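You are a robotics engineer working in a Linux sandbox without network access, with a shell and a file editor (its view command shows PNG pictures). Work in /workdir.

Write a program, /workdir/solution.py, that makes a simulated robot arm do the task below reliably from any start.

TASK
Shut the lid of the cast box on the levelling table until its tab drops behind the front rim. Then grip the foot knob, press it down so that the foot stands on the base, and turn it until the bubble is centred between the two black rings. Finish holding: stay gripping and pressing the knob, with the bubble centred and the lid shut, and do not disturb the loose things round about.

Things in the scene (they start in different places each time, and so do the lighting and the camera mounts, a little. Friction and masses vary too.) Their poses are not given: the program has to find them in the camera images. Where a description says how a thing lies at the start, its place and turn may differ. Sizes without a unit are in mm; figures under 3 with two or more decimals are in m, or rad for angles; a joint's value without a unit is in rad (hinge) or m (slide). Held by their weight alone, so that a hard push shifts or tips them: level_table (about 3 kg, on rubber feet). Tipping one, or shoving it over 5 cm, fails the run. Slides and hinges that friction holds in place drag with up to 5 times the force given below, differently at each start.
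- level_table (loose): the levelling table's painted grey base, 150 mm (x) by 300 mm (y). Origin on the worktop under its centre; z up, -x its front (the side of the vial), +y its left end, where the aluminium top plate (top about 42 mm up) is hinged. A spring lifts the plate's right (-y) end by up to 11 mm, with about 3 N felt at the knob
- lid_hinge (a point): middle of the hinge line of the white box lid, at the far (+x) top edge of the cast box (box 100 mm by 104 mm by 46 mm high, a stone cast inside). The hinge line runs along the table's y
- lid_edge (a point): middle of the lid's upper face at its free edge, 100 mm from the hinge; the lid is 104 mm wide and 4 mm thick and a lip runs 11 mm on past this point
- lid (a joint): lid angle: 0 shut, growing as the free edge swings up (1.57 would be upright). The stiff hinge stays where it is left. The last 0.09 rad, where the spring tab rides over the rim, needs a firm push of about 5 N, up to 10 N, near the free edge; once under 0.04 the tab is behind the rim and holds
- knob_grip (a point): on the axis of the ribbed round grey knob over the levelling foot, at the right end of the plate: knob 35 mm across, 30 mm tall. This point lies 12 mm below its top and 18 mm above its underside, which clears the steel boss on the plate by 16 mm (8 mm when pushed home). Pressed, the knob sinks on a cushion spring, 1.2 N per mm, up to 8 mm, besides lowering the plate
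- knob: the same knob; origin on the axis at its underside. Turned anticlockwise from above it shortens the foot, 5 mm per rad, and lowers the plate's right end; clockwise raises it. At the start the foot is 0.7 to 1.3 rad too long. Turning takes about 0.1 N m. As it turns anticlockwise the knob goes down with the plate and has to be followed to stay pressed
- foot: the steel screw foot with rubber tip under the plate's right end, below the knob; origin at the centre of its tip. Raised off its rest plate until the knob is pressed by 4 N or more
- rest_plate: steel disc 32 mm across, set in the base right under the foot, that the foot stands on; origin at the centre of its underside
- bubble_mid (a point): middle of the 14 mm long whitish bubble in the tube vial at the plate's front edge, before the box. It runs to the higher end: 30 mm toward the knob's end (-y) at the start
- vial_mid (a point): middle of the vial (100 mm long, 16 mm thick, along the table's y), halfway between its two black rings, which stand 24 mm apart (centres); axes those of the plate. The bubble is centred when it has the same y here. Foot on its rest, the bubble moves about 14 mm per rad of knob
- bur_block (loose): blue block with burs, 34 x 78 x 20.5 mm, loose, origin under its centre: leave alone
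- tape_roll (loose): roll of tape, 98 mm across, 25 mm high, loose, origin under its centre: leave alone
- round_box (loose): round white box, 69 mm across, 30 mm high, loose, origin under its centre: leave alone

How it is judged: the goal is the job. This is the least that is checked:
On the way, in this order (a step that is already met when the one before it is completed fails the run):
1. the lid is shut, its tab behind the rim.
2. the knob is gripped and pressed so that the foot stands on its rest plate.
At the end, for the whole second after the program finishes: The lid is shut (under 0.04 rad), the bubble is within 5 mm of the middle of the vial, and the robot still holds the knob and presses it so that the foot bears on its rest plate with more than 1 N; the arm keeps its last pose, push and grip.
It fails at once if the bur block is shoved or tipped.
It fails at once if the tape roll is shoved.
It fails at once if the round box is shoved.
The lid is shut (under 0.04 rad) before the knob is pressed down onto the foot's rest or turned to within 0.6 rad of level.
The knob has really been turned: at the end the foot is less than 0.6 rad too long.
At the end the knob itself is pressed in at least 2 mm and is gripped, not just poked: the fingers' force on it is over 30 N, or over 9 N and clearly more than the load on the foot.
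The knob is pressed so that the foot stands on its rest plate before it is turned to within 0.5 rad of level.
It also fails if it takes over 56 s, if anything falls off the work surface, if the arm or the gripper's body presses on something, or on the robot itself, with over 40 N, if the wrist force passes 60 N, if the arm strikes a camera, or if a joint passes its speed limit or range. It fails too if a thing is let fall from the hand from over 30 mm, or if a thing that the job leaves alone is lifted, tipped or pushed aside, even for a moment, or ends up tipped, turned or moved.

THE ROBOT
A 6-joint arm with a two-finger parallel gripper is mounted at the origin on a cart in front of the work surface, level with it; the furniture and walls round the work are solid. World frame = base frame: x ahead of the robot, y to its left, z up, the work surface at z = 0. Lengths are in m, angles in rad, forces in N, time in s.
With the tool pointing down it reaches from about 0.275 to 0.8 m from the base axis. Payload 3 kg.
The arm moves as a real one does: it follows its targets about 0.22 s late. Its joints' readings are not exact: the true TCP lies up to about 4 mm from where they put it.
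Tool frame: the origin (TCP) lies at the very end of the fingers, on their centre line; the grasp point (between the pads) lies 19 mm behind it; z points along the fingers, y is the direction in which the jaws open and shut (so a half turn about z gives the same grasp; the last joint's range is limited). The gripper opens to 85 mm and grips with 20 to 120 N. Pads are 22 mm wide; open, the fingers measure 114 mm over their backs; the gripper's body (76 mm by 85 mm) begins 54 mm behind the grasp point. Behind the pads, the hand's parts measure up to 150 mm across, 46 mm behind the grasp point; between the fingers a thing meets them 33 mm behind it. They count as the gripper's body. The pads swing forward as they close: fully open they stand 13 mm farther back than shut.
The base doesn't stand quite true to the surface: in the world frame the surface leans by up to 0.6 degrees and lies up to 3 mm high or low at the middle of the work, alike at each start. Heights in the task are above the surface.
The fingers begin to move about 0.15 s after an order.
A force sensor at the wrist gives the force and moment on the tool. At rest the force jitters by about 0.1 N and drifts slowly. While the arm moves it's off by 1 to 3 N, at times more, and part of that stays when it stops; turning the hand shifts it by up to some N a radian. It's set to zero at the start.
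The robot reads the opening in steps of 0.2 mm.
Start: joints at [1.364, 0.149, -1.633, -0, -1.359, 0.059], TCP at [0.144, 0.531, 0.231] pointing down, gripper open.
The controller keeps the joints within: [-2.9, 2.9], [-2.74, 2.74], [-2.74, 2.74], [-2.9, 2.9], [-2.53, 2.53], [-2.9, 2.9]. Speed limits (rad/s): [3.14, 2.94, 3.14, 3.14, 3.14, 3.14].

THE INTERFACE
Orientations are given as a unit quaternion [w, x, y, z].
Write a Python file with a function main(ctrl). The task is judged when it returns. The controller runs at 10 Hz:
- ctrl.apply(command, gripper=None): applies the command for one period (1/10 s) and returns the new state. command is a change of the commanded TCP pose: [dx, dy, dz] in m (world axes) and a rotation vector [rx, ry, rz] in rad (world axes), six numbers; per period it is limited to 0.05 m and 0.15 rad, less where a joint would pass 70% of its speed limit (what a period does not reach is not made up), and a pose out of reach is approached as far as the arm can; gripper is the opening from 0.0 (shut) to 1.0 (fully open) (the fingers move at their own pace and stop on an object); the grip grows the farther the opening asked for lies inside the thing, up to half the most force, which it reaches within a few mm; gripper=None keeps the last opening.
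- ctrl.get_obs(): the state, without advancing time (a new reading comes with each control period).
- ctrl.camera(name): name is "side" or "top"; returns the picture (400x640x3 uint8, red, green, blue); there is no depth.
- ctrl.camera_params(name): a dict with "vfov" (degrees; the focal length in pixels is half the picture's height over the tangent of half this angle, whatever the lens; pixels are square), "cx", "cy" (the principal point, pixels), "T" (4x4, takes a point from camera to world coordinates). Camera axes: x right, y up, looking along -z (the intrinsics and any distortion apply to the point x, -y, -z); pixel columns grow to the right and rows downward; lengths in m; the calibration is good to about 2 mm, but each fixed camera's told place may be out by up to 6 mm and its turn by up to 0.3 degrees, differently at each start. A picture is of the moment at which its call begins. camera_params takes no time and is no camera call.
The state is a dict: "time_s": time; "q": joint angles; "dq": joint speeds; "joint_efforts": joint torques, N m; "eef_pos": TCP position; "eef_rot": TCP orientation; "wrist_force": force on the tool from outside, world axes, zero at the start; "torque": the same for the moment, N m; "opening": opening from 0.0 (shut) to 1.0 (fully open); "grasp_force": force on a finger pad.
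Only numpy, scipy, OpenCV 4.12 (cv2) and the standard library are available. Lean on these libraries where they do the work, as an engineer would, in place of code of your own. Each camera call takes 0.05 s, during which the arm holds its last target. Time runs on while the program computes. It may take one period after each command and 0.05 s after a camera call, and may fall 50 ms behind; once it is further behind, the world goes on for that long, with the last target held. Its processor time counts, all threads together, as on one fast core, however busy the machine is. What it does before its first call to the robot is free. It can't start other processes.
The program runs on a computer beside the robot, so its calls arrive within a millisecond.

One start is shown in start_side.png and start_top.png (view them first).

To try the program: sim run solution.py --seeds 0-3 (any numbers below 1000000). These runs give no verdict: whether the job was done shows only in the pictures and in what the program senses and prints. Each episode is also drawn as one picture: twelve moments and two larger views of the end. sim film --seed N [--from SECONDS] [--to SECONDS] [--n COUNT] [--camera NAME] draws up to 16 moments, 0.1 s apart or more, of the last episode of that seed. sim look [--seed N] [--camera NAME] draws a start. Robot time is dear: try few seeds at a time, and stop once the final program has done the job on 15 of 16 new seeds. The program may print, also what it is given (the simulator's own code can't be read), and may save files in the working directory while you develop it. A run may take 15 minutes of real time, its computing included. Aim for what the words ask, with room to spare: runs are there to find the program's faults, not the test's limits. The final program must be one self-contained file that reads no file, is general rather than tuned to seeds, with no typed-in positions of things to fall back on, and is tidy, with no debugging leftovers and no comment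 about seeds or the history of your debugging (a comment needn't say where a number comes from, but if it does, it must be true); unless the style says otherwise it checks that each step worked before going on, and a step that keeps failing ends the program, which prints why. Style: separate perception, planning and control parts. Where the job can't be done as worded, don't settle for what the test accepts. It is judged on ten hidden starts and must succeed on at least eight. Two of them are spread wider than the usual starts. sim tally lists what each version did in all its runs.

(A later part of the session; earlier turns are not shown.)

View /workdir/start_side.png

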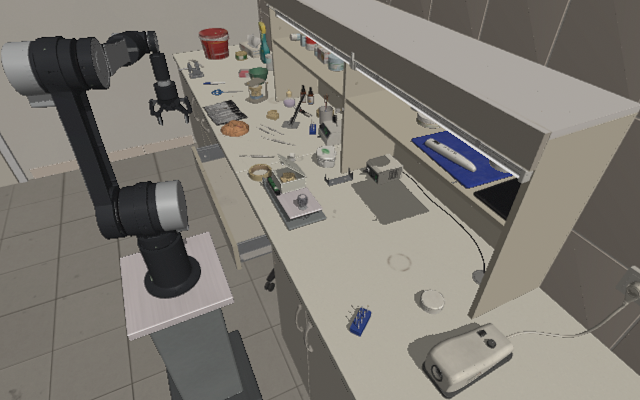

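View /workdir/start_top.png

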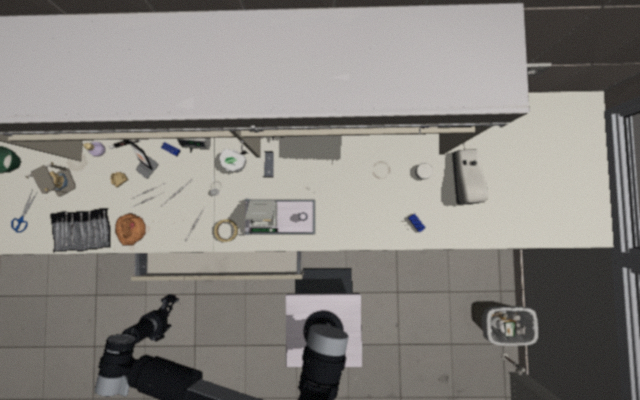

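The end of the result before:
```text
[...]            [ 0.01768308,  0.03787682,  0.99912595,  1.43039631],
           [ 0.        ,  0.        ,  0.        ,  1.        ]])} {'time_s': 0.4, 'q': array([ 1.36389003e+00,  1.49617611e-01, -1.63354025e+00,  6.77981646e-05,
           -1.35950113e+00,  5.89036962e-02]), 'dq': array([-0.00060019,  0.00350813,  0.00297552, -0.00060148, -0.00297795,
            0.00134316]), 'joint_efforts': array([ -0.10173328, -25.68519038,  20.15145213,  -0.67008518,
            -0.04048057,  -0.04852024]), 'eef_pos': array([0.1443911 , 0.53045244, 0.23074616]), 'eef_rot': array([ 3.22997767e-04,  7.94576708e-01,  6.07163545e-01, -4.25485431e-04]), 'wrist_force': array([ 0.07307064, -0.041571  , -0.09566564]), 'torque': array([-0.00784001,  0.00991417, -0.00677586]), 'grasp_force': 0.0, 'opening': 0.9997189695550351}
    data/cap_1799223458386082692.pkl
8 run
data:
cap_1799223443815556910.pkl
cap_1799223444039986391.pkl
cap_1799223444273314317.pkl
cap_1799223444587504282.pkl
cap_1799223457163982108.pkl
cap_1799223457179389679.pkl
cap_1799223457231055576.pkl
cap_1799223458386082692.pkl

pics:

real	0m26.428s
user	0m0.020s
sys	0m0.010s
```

```bash
cd /workdir/data; i=0; for f in 443815556910 444039986391 444587504282 444273314317 457163982108 457179389679 457231055576 458386082692; do mv cap_1799223$f.pkl s$i.pkl; i=$((i+1)); done; cd ..
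cat > util.py <<'E'
import numpy as np, cv2, pickle
def load(i): return pickle.load(open(f'data/s{i}.pkl','rb'))
def proj(p,P):
    T=p['T'];f=200/np.tan(np.radians(p['vfov'])/2)
    c=(np.asarray(P)-T[:3,3])@T[:3,:3]
    return np.stack([p['cx']+f*c[...,0]/-c[...,2],p['cy']-f*c[...,1]/-c[...,2]],-1)
def back(p,uv,z):
    T=p['T'];f=200/np.tan(np.radians(p['vfov'])/2)
    d=T[:3,:3]@np.array([(uv[0]-p['cx'])/f,-(uv[1]-p['cy'])/f,-1])
    return T[:3,3]+d*(z-T[2,3])/d[2]
E
python3 -c "
from util import *
for c in ('top','side'):
  ims=[]
  for i in range(8):
    d=load(i);im=np.mean(d[c],0).astype(np.uint8)
    u,v=proj(d[c+'_p'],[.47,.12,.04]).astype(int)
    ims.append(cv2.resize(im[v-50:v+50,u-60:u+60,::-1],None,fx=4,fy=4,interpolation=cv2.INTER_CUBIC))
    print(np.std(np.array(d[c],float),0).mean())
  cv2.imwrite(c+'.png',cv2.vconcat([cv2.hconcat(ims[:4]),cv2.hconcat(ims[4:])]))
"
```

View /workdir/top.png

View /workdir/side.png

```text
1.5954686783545622
1.5913028482504763
1.5902212415540278
1.593417495561115
1.6012299134823609
1.598166464272031
1.6410502487372645
1.6567103674396082
0.3810634708867934
0.37192555045005066
0.3707969133834552
0.3897763414332556
0.381765070150434
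0.38604995054903324
0.39172155637648365
0.3676067636107293
```

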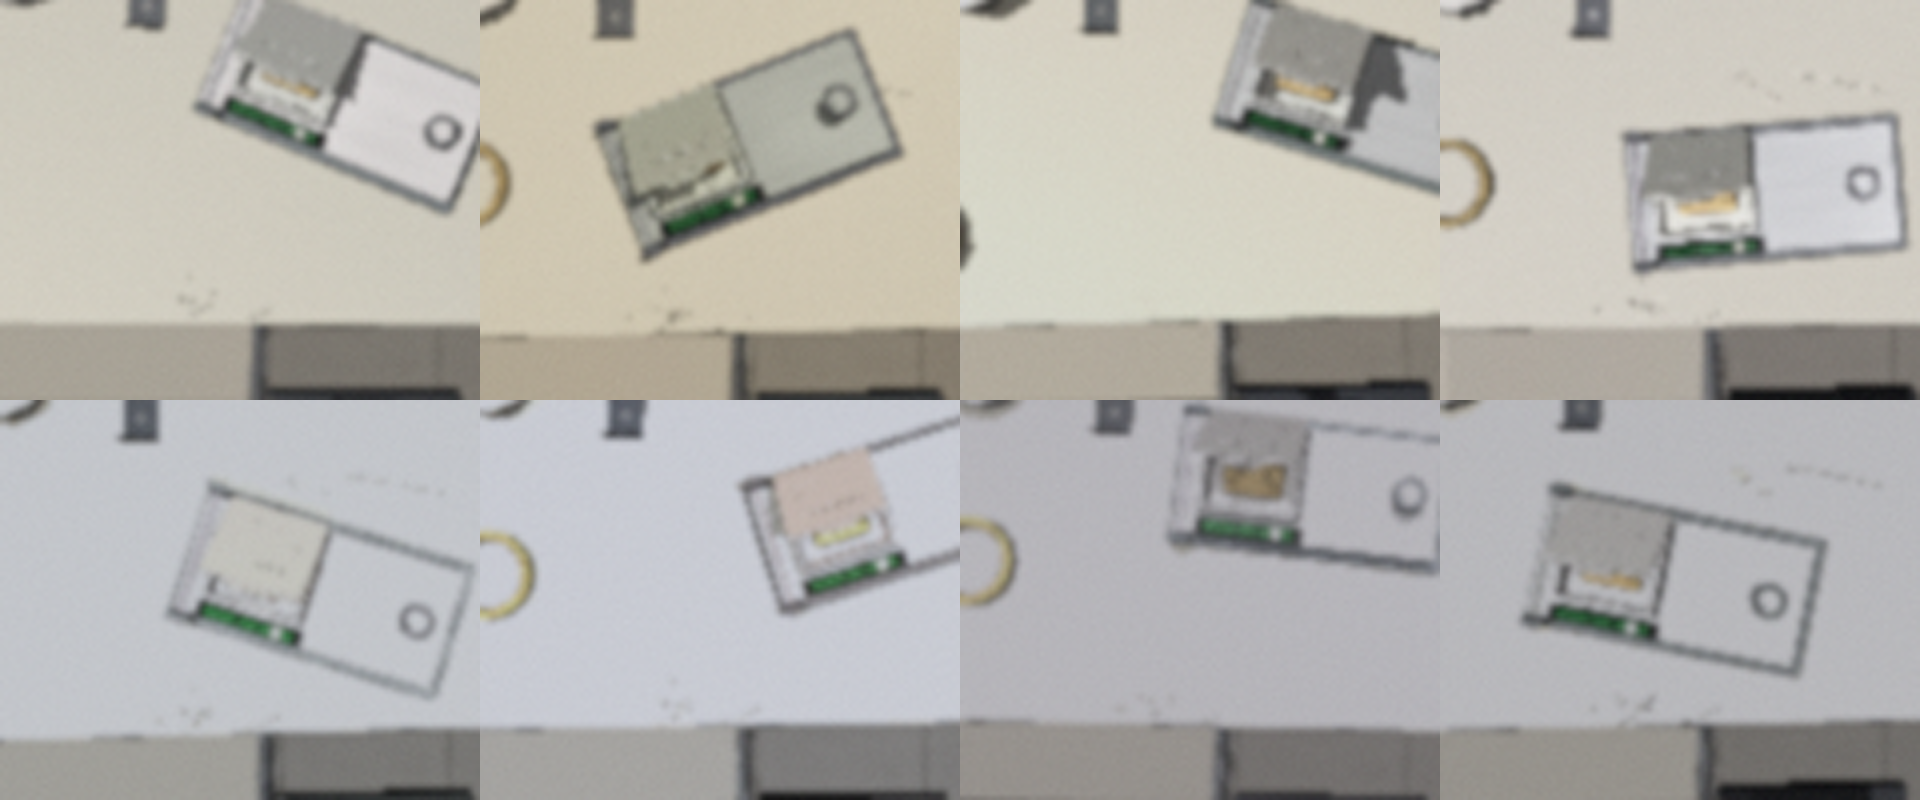

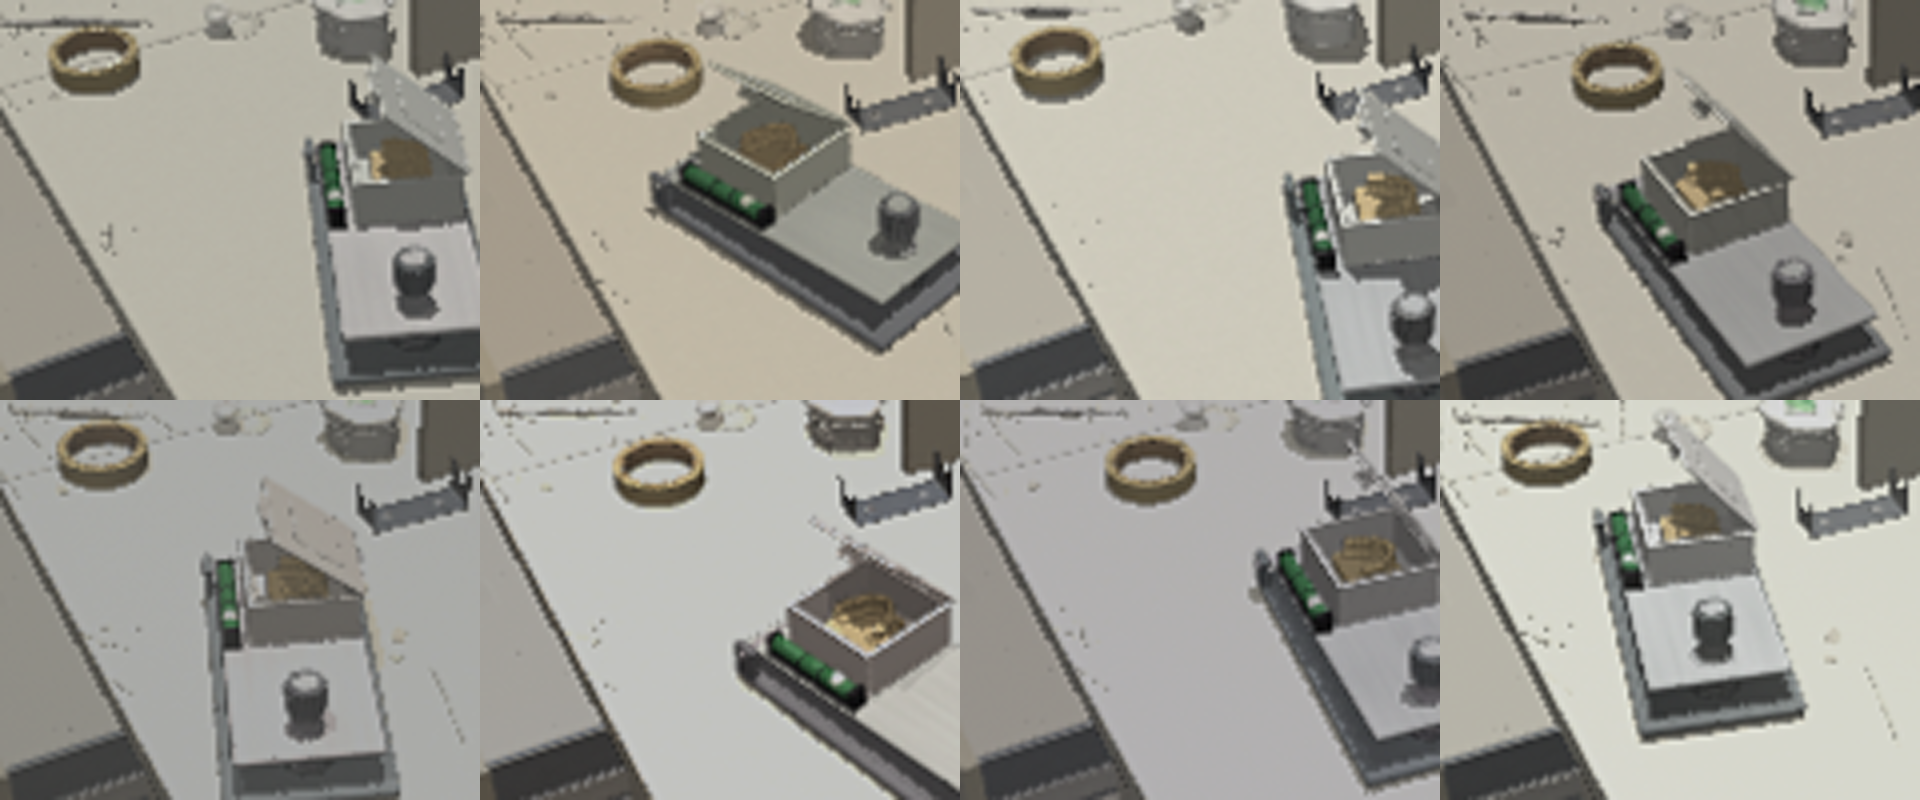

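```bash
cd /workdir; cat > rect.py <<'E'
from util import *
def rectify(p,im,pose,z,xs,ys):
    X,Y=np.meshgrid(xs,ys,indexing='ij');c,s=np.cos(pose[2]),np.sin(pose[2])
    P=np.stack([pose[0]+c*X-s*Y,pose[1]+s*X+c*Y,X*0+z],-1)
    uv=proj(p,P).astype(np.float32)
    return cv2.remap(im,uv[...,0],uv[...,1],cv2.INTER_CUBIC)
def vial(d):
    im=np.mean(d['top'],0).astype(np.float32);p=d['top_p']
    xs=np.arange(.3,.75,.002);ys=np.arange(-.3,.4,.002)
    r=rectify(p,im,(0,0,0),.055,xs,ys)
    g=(r[...,1]-np.maximum(r[...,0],r[...,2]))/(r.sum(-1)+30)
    m=(g>.06).astype(np.uint8)
    m2=cv2.dilate(m,np.ones((11,11)))
    n,l=cv2.connectedComponents(m2);best=[]
    for k in range(1,n):
        i,j=np.nonzero((l==k)&(m>0));P=np.c_[xs[i],ys[j]]
        if len(P)<20: continue
        w,v=np.linalg.eigh(np.cov(P.T));a=v[:,1]*np.sign(v[1,1])
        t=(P-P.mean(0))@a
        best.append((len(P),P.mean(0)+a*(t.max()+t.min())/2,np.arctan2(-a[0],a[1]),np.ptp(t)))
    best.sort(key=lambda b:-b[0]);return best
if __name__=='__main__':
  ims=[]
  for i in range(8):
    d=load(i);b=vial(d);print(b)
    pose=(*b[0][1],b[0][2])
    r=rectify(d['top_p'],np.mean(d['top'],0).astype(np.uint8),pose,.05,np.arange(.16,-.04,-.0005),np.arange(.11,-.25,-.0005))
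    ims.append(r[...,::-1])
  cv2.imwrite('z.png',cv2.vconcat([cv2.hconcat(ims[k:k+2]) for k in (0,2,4,6)]))
E
python3 rect.py; python3 -c "
from util import *
cv2.imwrite('z2.png',cv2.vconcat([cv2.hconcat([load(i)[c][0][...,::-1] for c in ('top','side')]) for i in (0,5,6)]))"
```

View /workdir/z.png

View /workdir/z2.png

```text
[(222, array([0.55399514, 0.08700203]), np.float64(-0.39485025666320345), np.float64(0.09846167475928522)), (192, array([0.72946623, 0.38010226]), np.float64(0.029494027341111537), np.float64(0.0362202609885417))]
[(303, array([0.46350375, 0.13019045]), np.float64(0.36144798607276984), np.float64(0.10182041942436142)), (151, array([0.72052709, 0.38555655]), np.float64(0.33116761928517535), np.float64(0.030380342609963577))]
[(213, array([0.54387662, 0.02172169]), np.float64(-0.3276301226587196), np.float64(0.09929752078885638)), (180, array([0.73041402, 0.38224223]), np.float64(0.1000089377765737), np.float64(0.03303821245159749))]
[(202, array([0.72331276, 0.3770825 ]), np.float64(0.06276207655266652), np.float64(0.04216819002888991)), (179, array([0.42235428, 0.09195211]), np.float64(0.0740273841711304), np.float64(0.09647667543242028))]
[(254, array([0.44963436, 0.11513194]), np.float64(-0.34630988519657013), np.float64(0.10063882192920182)), (166, array([0.71974351, 0.38292133]), np.float64(0.29759748263485286), np.float64(0.0322000014336128))]
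[(236, array([ 0.49723484, -0.02122543]), np.float64(0.28651338625483), np.float64(0.0992115980388894)), (165, array([0.72450995, 0.38172306]), np.float64(0.18376320970880936), np.float64(0.03365398455238555))]
[(189, array([0.54775092, 0.07302495]), np.float64(-0.09981939681006903), np.float64(0.09472792942183156)), (127, array([0.72453701, 0.38360773]), np.float64(0.1579414211839675), np.float64(0.02985348668600218))]
[(235, array([0.45173987, 0.2026202 ]), np.float64(-0.21492194303461984), np.float64(0.10001074171613647)), (193, array([0.72523802, 0.3815761 ]), np.float64(0.17607516437183363), np.float64(0.03557631970282546))]
```

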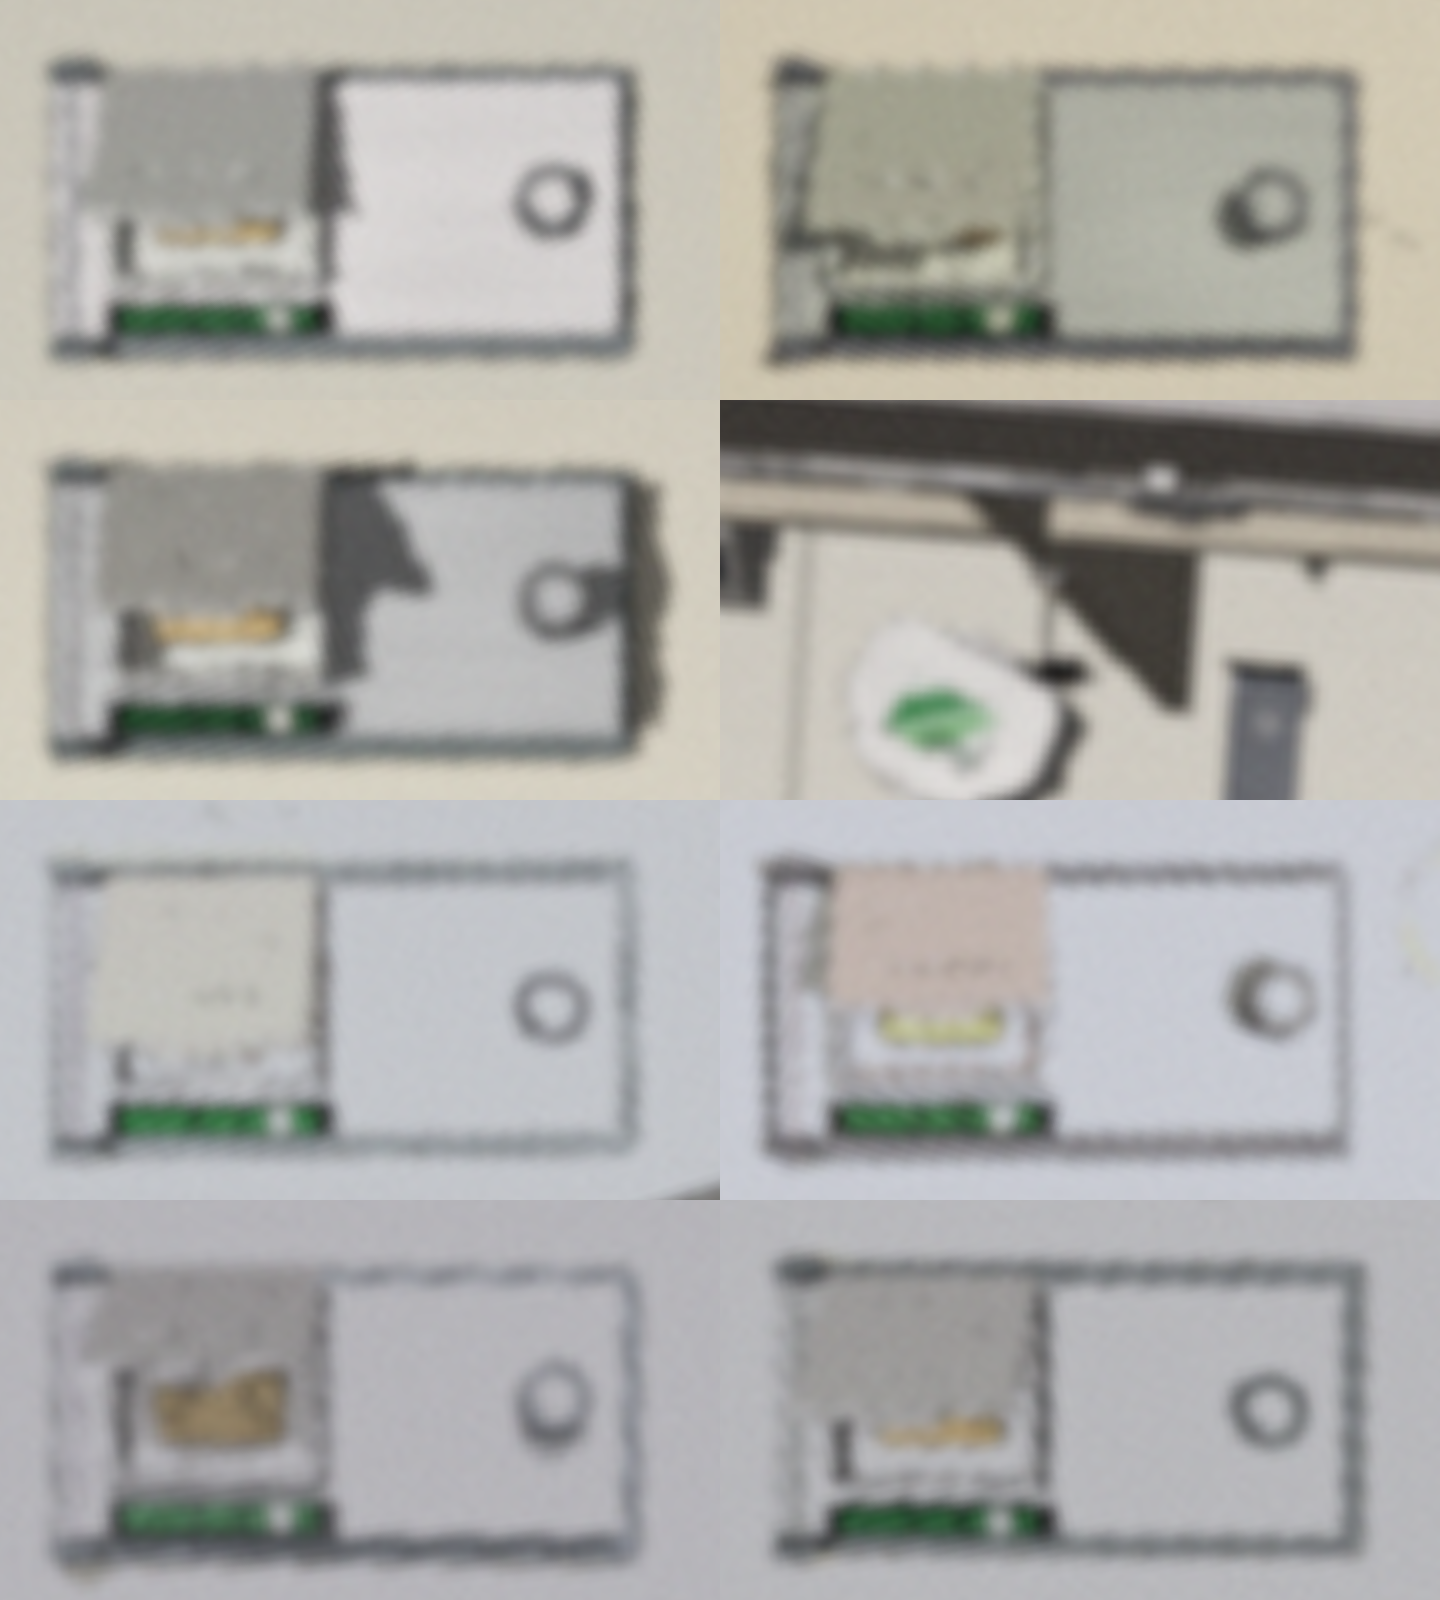

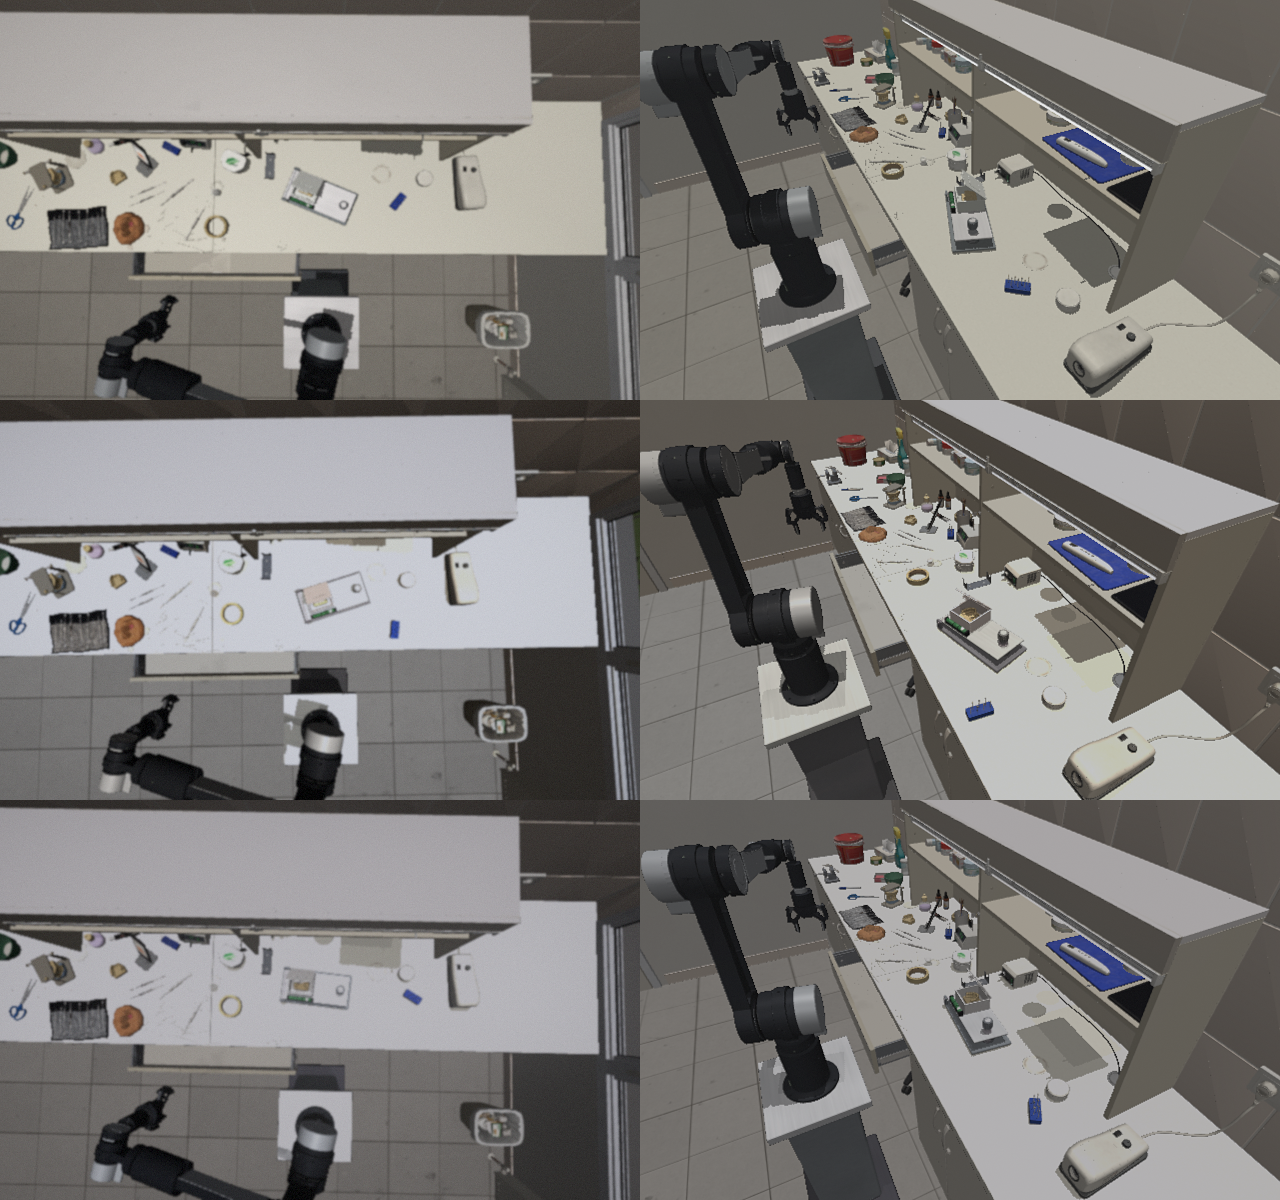

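```bash
cd /workdir; cat > wire.py <<'E'
from rect import *
def tri(d,a,b):
    A=[];B=[]
    for c,uv in (('top',a),('side',b)):
        p=d[c+'_p'];o=p['T'][:3,3];r=back(p,uv,0)-o;r/=np.linalg.norm(r);M=np.eye(3)-np.outer(r,r);A.append(M);B.append(M@o)
    return np.linalg.lstsq(np.vstack(A),np.hstack(B),rcond=None)[0]
d=load(0);print(tri(d,(531,123),(540,143)),tri(d,(529,16),(625,95)))
def rectl(x0,x1,y0,y1,z): return np.array([[x0,y0,z],[x1,y0,z],[x1,y1,z],[x0,y1,z],[x0,y0,z]])
def circ(x,y,z,r): a=np.linspace(0,2*np.pi,30);return np.c_[x+r*np.cos(a),y+r*np.sin(a),a*0+z]
L=[rectl(-.075,.075,-.15,.15,.016),rectl(-.03,.07,.008,.112,.091),rectl(-.03,.07,.008,.112,.045),circ(0,-.105,.098,.0175),circ(0,-.105,.068,.0175),np.array([[-.057,.01,.053],[-.057,.11,.053]]),np.array([[-.066,0,.047],[-.066,-.138,.052],[.066,-.138,.052],[.066,0,.047]])]
ims=[]
for i in (0,1,5,7):
    d=load(i);b=[k for k in vial(d) if k[3]>.08][0];c,s=np.cos(b[2]),np.sin(b[2]);R=np.array([[c,-s,0],[s,c,0],[0,0,1]]);o=np.r_[b[1],0]-R@[-.057,.06,0]
    row=[]
    for cam in ('top','side'):
        p=d[cam+'_p'];u,v=proj(p,o+[0,0,.07]).astype(int);S=9
        im=cv2.resize(np.mean(d[cam],0).astype(np.uint8)[v-42:v+42,u-50:u+50,::-1],None,fx=S,fy=S,interpolation=cv2.INTER_CUBIC)
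        for l in L: cv2.polylines(im,[((proj(p,l@R.T+o)-[u-50,v-42]+.5)*S).astype(np.int32)],False,(0,0,255),1)
        row.append(im)
    ims.append(cv2.hconcat(row))
cv2.imwrite('z.png',cv2.vconcat(ims[:2]));cv2.imwrite('z2.png',cv2.vconcat(ims[2:]))
E
python3 wire.py
```

View /workdir/z.png

View /workdir/z2.png

```text
[ 0.73693355 -0.55120796  0.56132093] [ 1.01261014 -0.53525909  0.59086213]
```

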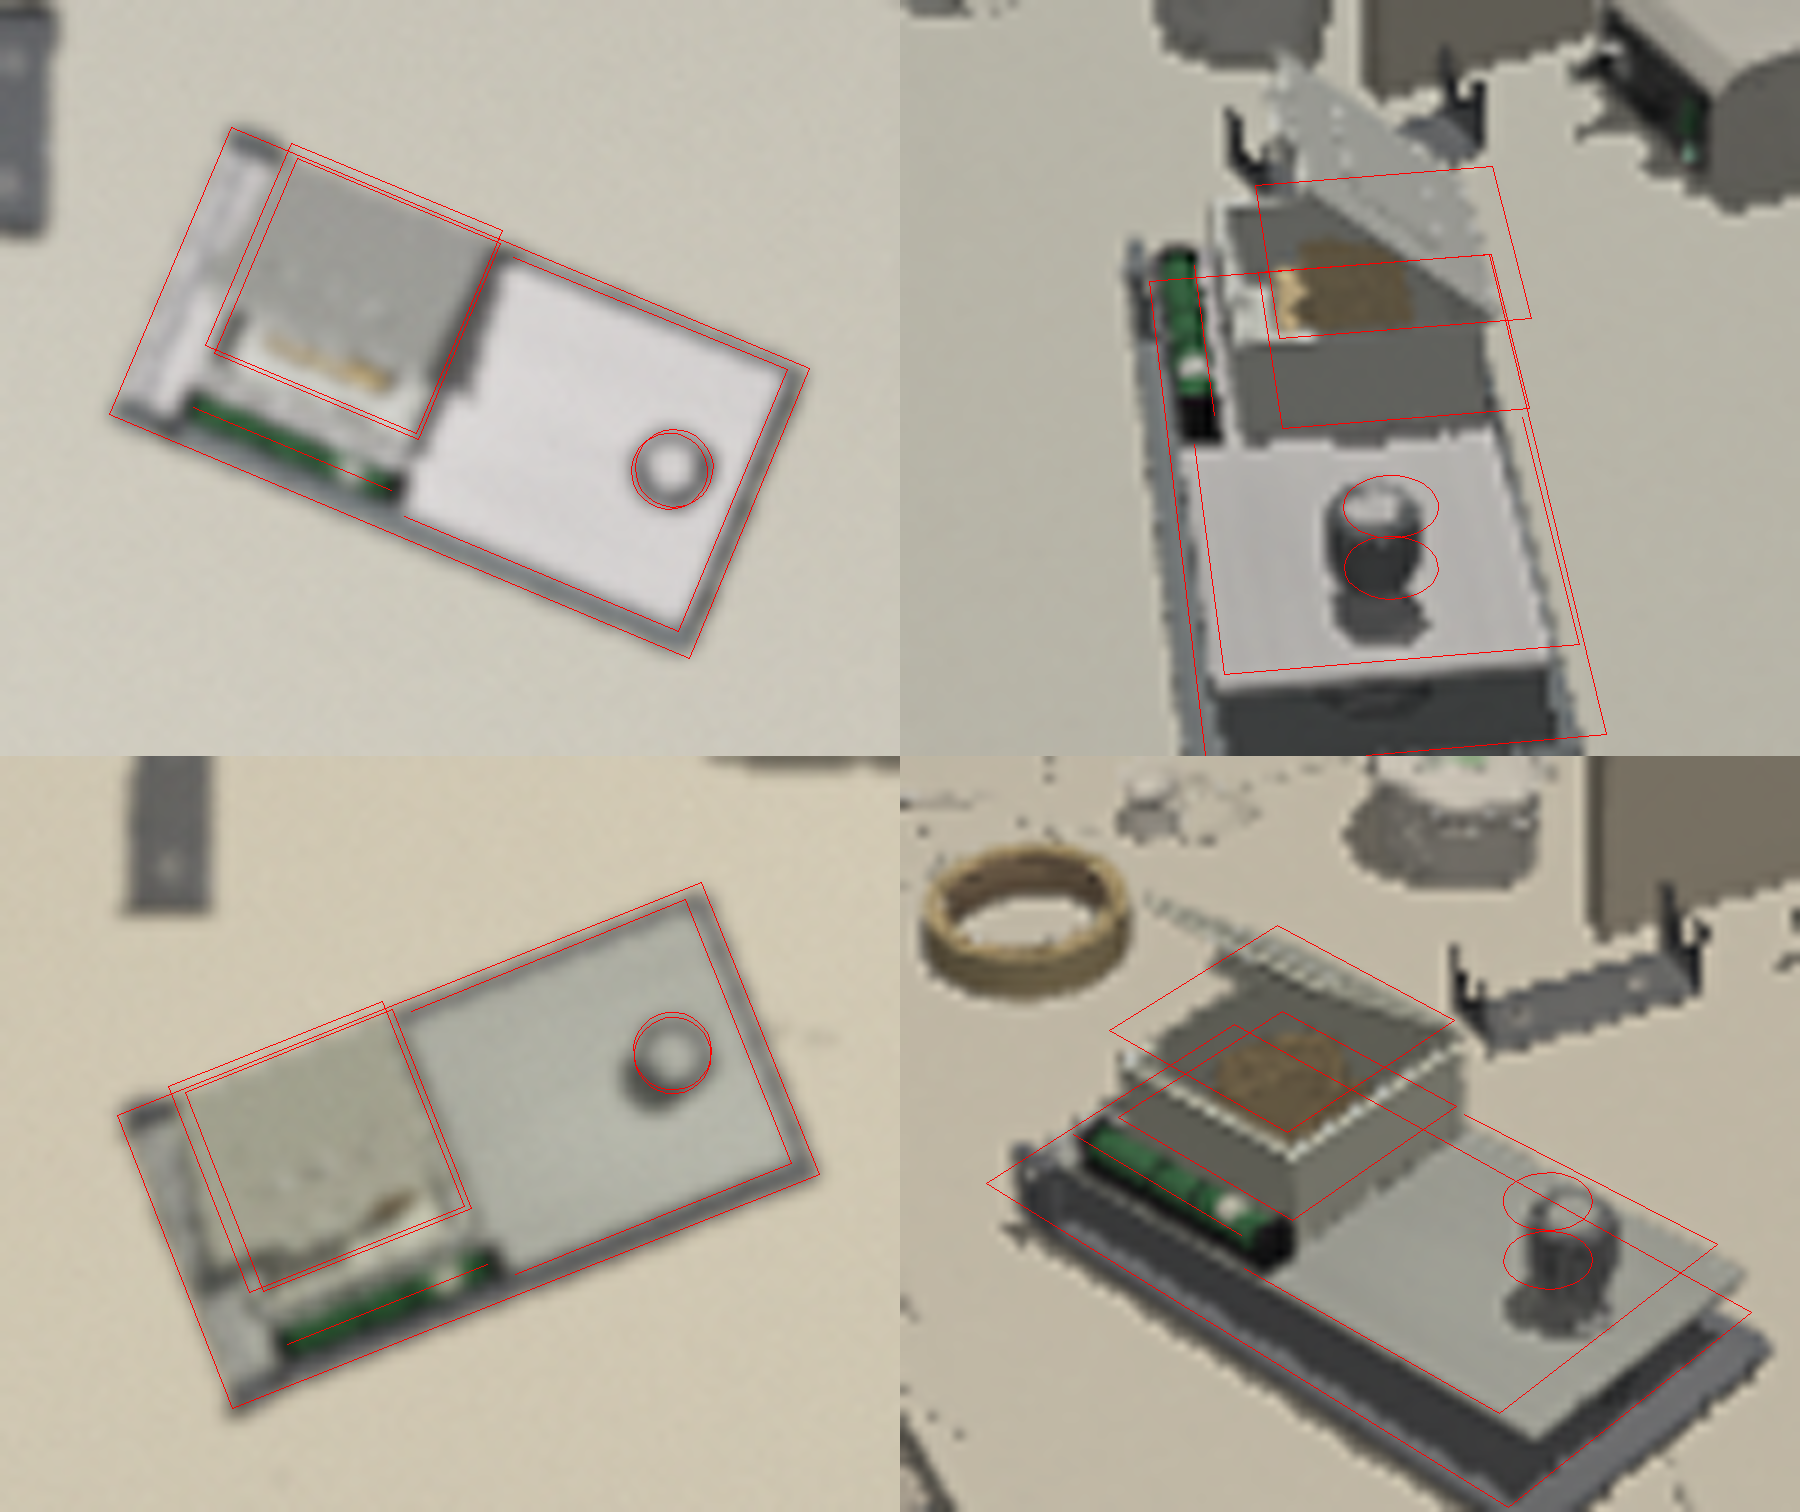

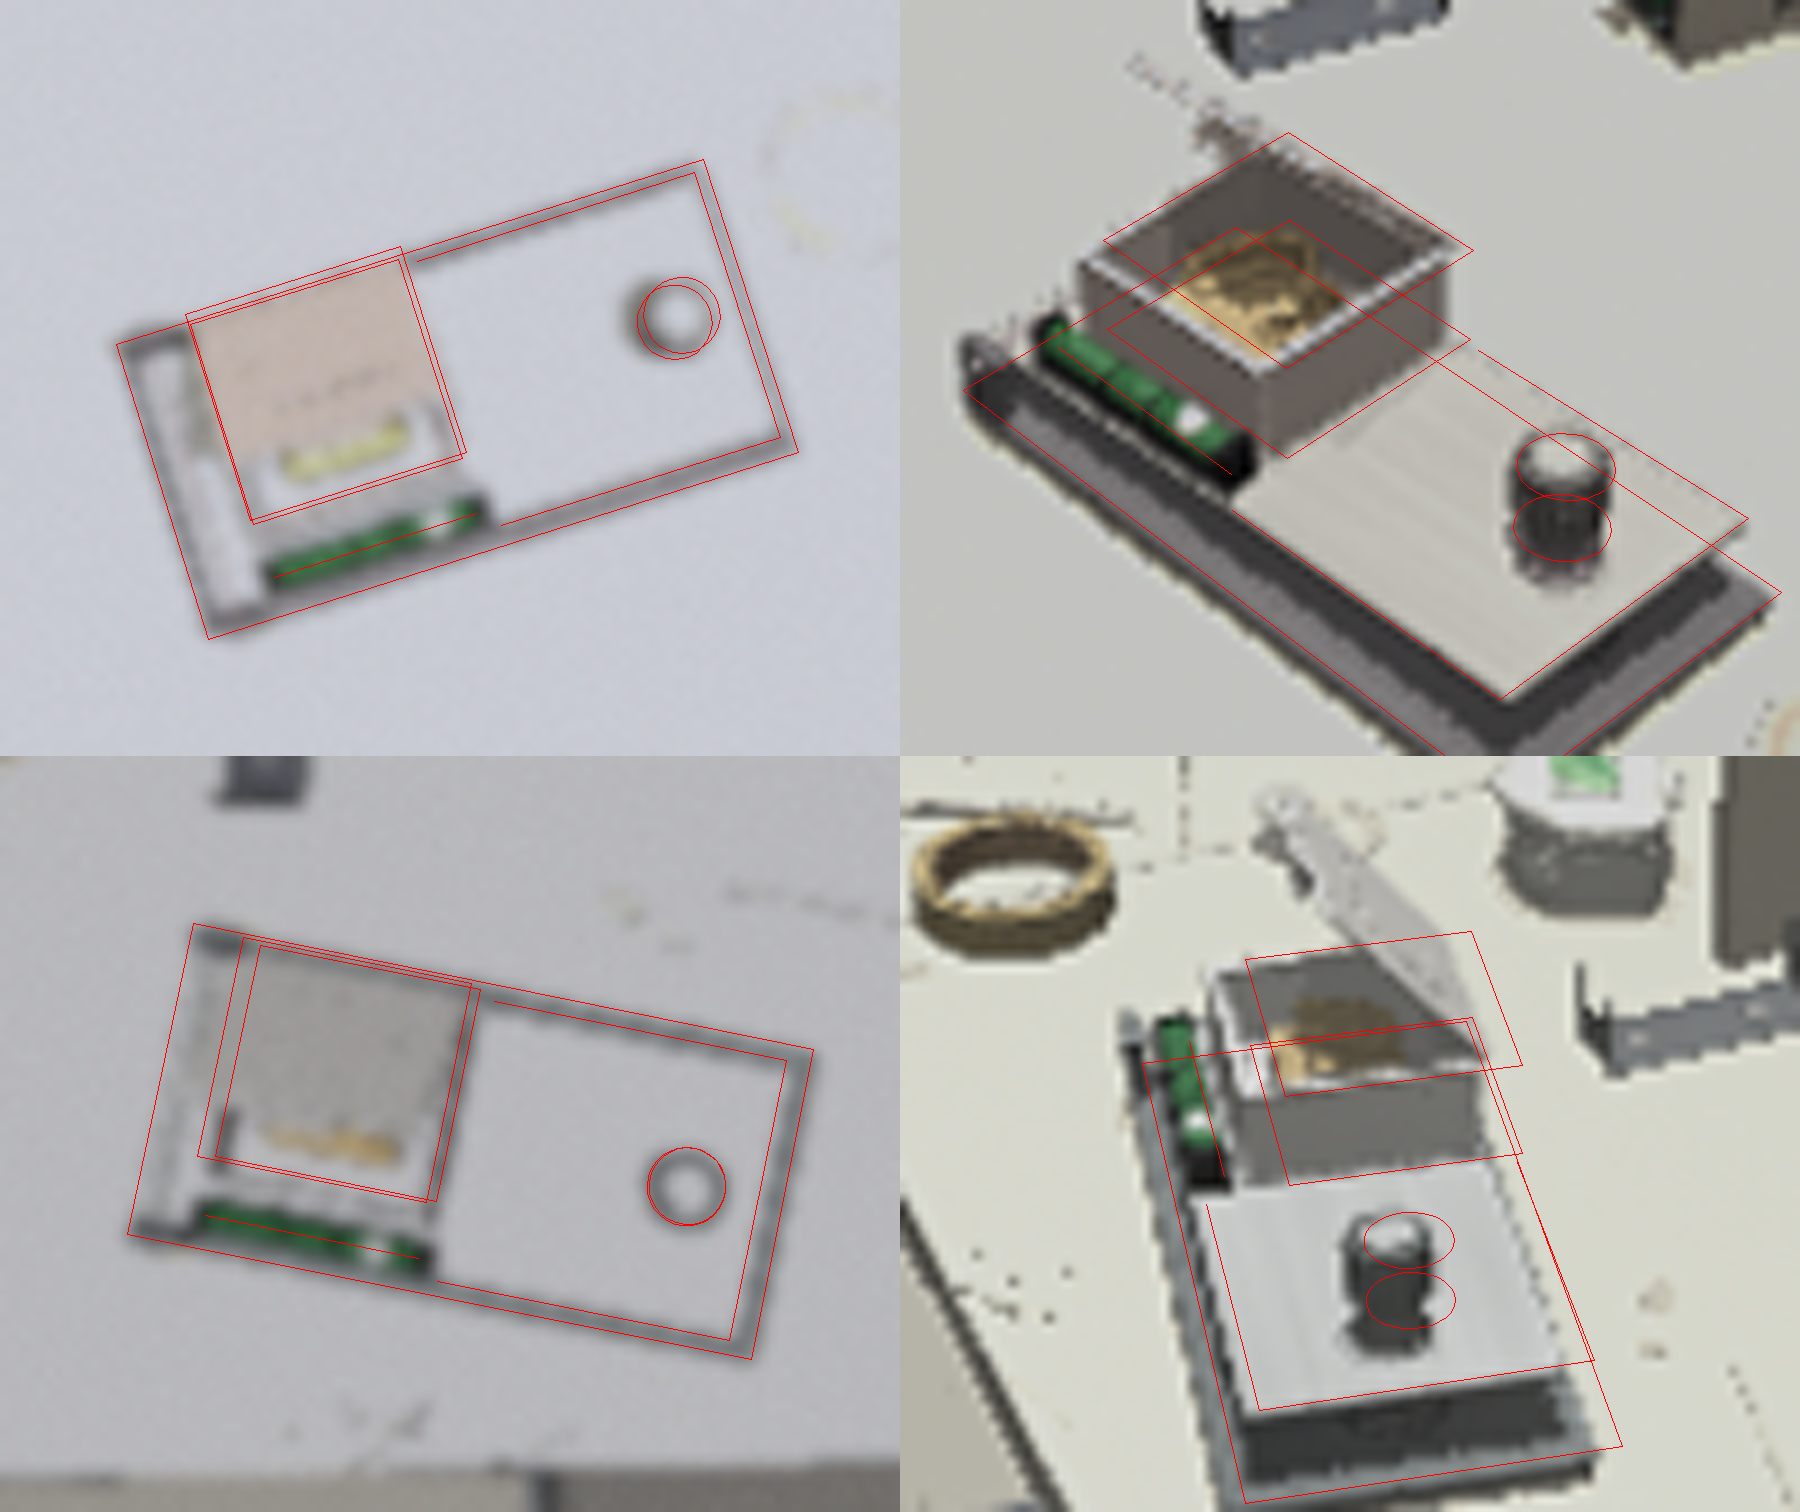

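```bash
cd /workdir; cat > exp1.py <<'E'
import numpy as np, pickle, time, sys, cv2
from scipy.spatial.transform import Rotation as Rot
sys.path.insert(0,'/workdir')
def proj(p,P):
    T=p['T'];f=200/np.tan(np.radians(p['vfov'])/2)
    c=(np.asarray(P)-T[:3,3])@T[:3,:3]
    return np.stack([p['cx']+f*c[...,0]/-c[...,2],p['cy']-f*c[...,1]/-c[...,2]],-1)
def vial(d):
    im=np.mean(d['top'],0).astype(np.float32);p=d['top_p']
    xs=np.arange(.3,.75,.002);ys=np.arange(-.3,.4,.002)
    X,Y=np.meshgrid(xs,ys,indexing='ij');uv=proj(p,np.stack([X,Y,X*0+.055],-1)).astype(np.float32)
    r=cv2.remap(im,uv[...,0],uv[...,1],cv2.INTER_CUBIC)
    g=(r[...,1]-np.maximum(r[...,0],r[...,2]))/(r.sum(-1)+30)
    m=(g>.06).astype(np.uint8)
    n,l=cv2.connectedComponents(cv2.dilate(m,np.ones((11,11))))
    for k in range(1,n):
        i,j=np.nonzero((l==k)&(m>0));P=np.c_[xs[i],ys[j]]
        if len(P)<20: continue
        w,v=np.linalg.eigh(np.cov(P.T));a=v[:,1]*np.sign(v[1,1]);t=(P-P.mean(0))@a
        if np.ptp(t)>.08: return P.mean(0)+a*(t.max()+t.min())/2,np.arctan2(-a[0],a[1])
def down(yaw,tilt=0): return Rot.from_euler('z',yaw)*Rot.from_euler('y',-tilt)*Rot.from_euler('x',np.pi)
class A:
    def __init__(s,c):
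        s.c=c;s.o=c.get_obs();s.p=s.o['eef_pos'].copy();s.R=Rot.from_quat(np.roll(s.o['eef_rot'],-1));s.log=[];s.tag='';s.g=1.
    def step(s,p=None,R=None,g=None):
        p=s.p if p is None else np.array(p);R=s.R if R is None else R
        if g is not None: s.g=g
        s.o=s.c.apply(np.r_[p-s.p,(R*s.R.inv()).as_rotvec()],s.g);s.p=p;s.R=R
        s.log.append(dict(s.o,cmd=p,tag=s.tag,g=s.g))
    def move(s,p,R=None,v=.2,w=.9,g=None):
        R=s.R if R is None else R;p0,R0=s.p,s.R;rv=(R*R0.inv()).as_rotvec()
        n=int(np.ceil(15*max(np.linalg.norm(p-p0)/v,np.linalg.norm(rv)/w)))+1
        for k in range(1,n+1):
            u=k/n;u=u*u*(3-2*u);s.step(p0+(p-p0)*u,Rot.from_rotvec(rv*u)*R0,g)
    def wait(s,n,g=None):
        for _ in range(n): s.step(g=g)
    def F(s): return s.o['wrist_force']
def main(ctrl):
    d={'shots':[]}
    for c in ('side','top'):
        d[c]=[ctrl.camera(c) for _ in range(3)];d[c+'_p']=ctrl.camera_params(c)
    a=A(ctrl)
    def shot(n): d['shots'].append((n,ctrl.camera('top'),ctrl.camera('side')))
    try:
        v,yaw=vial(d);Rt=Rot.from_euler('z',yaw);o=np.r_[v,0]-Rt.apply([-.057,.06,0]);W=lambda q:o+Rt.apply(q)
        d['pose']=(o,yaw)
        R=down(yaw,.25);edge=R.apply([.011,0,0])
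        arc=lambda t:W([.065-.082*np.cos(t),.075,.093+.082*np.sin(t)])+edge
        a.tag='go';a.move(arc(1.5)+[0,0,.06],R,v=.3,g=0);a.move(arc(1.5));a.wait(4);shot('pre');f0=a.F()
        a.tag='arc'
        for t in np.arange(1.5,.22,-.05): a.step(arc(t))
        a.wait(4);a.tag='press'
        for k in range(70):
            a.step(a.p-[0,0,.0006])
            if (a.F()-f0)[2]>17: break
        a.wait(4);a.tag='rel'
        for k in range(12): a.step(a.p+[0,0,.0006])
        a.tag='go';a.move(a.p+[0,0,.04]);K=W([0,-.105,.10])
        a.move(K+[0,0,.03],down(yaw+np.pi/2),g=1.);shot('above');a.move(K-[0,0,.024]);a.wait(4)
        for ang in (np.pi/2,0):
            a.tag='rot';a.move(a.p,down(yaw+ang));a.wait(4);f0=a.F();a.tag='probe';ax=a.R.apply([0,1,0])
            g=a.o['opening']
            while g>.38:
                g-=.015;a.step(g=g)
                f=(a.F()-f0)@ax
                if abs(f)>1.5 or a.o['grasp_force']>3: break
            off=-np.sign(f)*(a.o['opening']*.085-.035)/2;print('off',off,f,a.o['opening'])
            a.tag='cen';a.step(a.p+ax*off,g=.7);a.wait(3)
        f0=a.F();a.tag='grip'
        for g in np.arange(.5,.3,-.02): a.step(g=g)
        a.wait(3,g=.2);a.tag='down'
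        for k in range(50):
            a.step(a.p-[0,0,.0006])
            if (a.F()-f0)[2]>13: break
        a.wait(4);a.tag='up';a.move(a.p+[0,0,.003]);a.wait(5);shot('pressed');a.tag='turn'
        for j in range(4):
            for k in range(5): a.step(a.p-[0,0,.00025],Rot.from_euler('z',.05)*a.R)
            a.wait(7);shot('t%d'%j)
        a.wait(10);shot('end')
    finally:
        d['log']=a.log;n='data/e_%.3f_%.3f.pkl'%tuple(o[:2]);pickle.dump(d,open(n,'wb'));print(n)
E
sim run exp1.py --seeds 0-1; ls -R pics run* 2>/dev/null; python3 -c "import matplotlib"
```

```text
seed 0: ran (41.2 s)
  peaks (forces smoothed over 0.04 s; joint_speed as a share of its limit): {'wrist_N': 27.15, 'joint_speed': 0.34}
  printed:
    off 0.002704918032786885 -5.990785151117418 0.47540983606557374
    off 0.00016487119437938805 -3.2359784033240016 0.41564402810304446
    data/e_0.584_0.010.pkl
seed 1: ran (41.1 s)
  peaks (forces smoothed over 0.04 s; joint_speed as a share of its limit): {'wrist_N': 30.3, 'joint_speed': 0.31}
  printed:
    off -0.0011051522248243552 -3.044510351374735 0.3857611241217799
    off -0.003397658079625294 2.829368549078349 0.4917096018735363
    data/e_0.538_0.094.pkl
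seed 0 drawn, picture: /workdir/pics/film_10_0.png
seed 1 drawn, picture: /workdir/pics/film_10_1.png
2 run
pics:
film_10_0.png
film_10_1.png
Traceback (most recent call last):
  File "<string>", line 1, in <module>
    import matplotlib
ModuleNotFoundError: No module named 'matplotlib'
```

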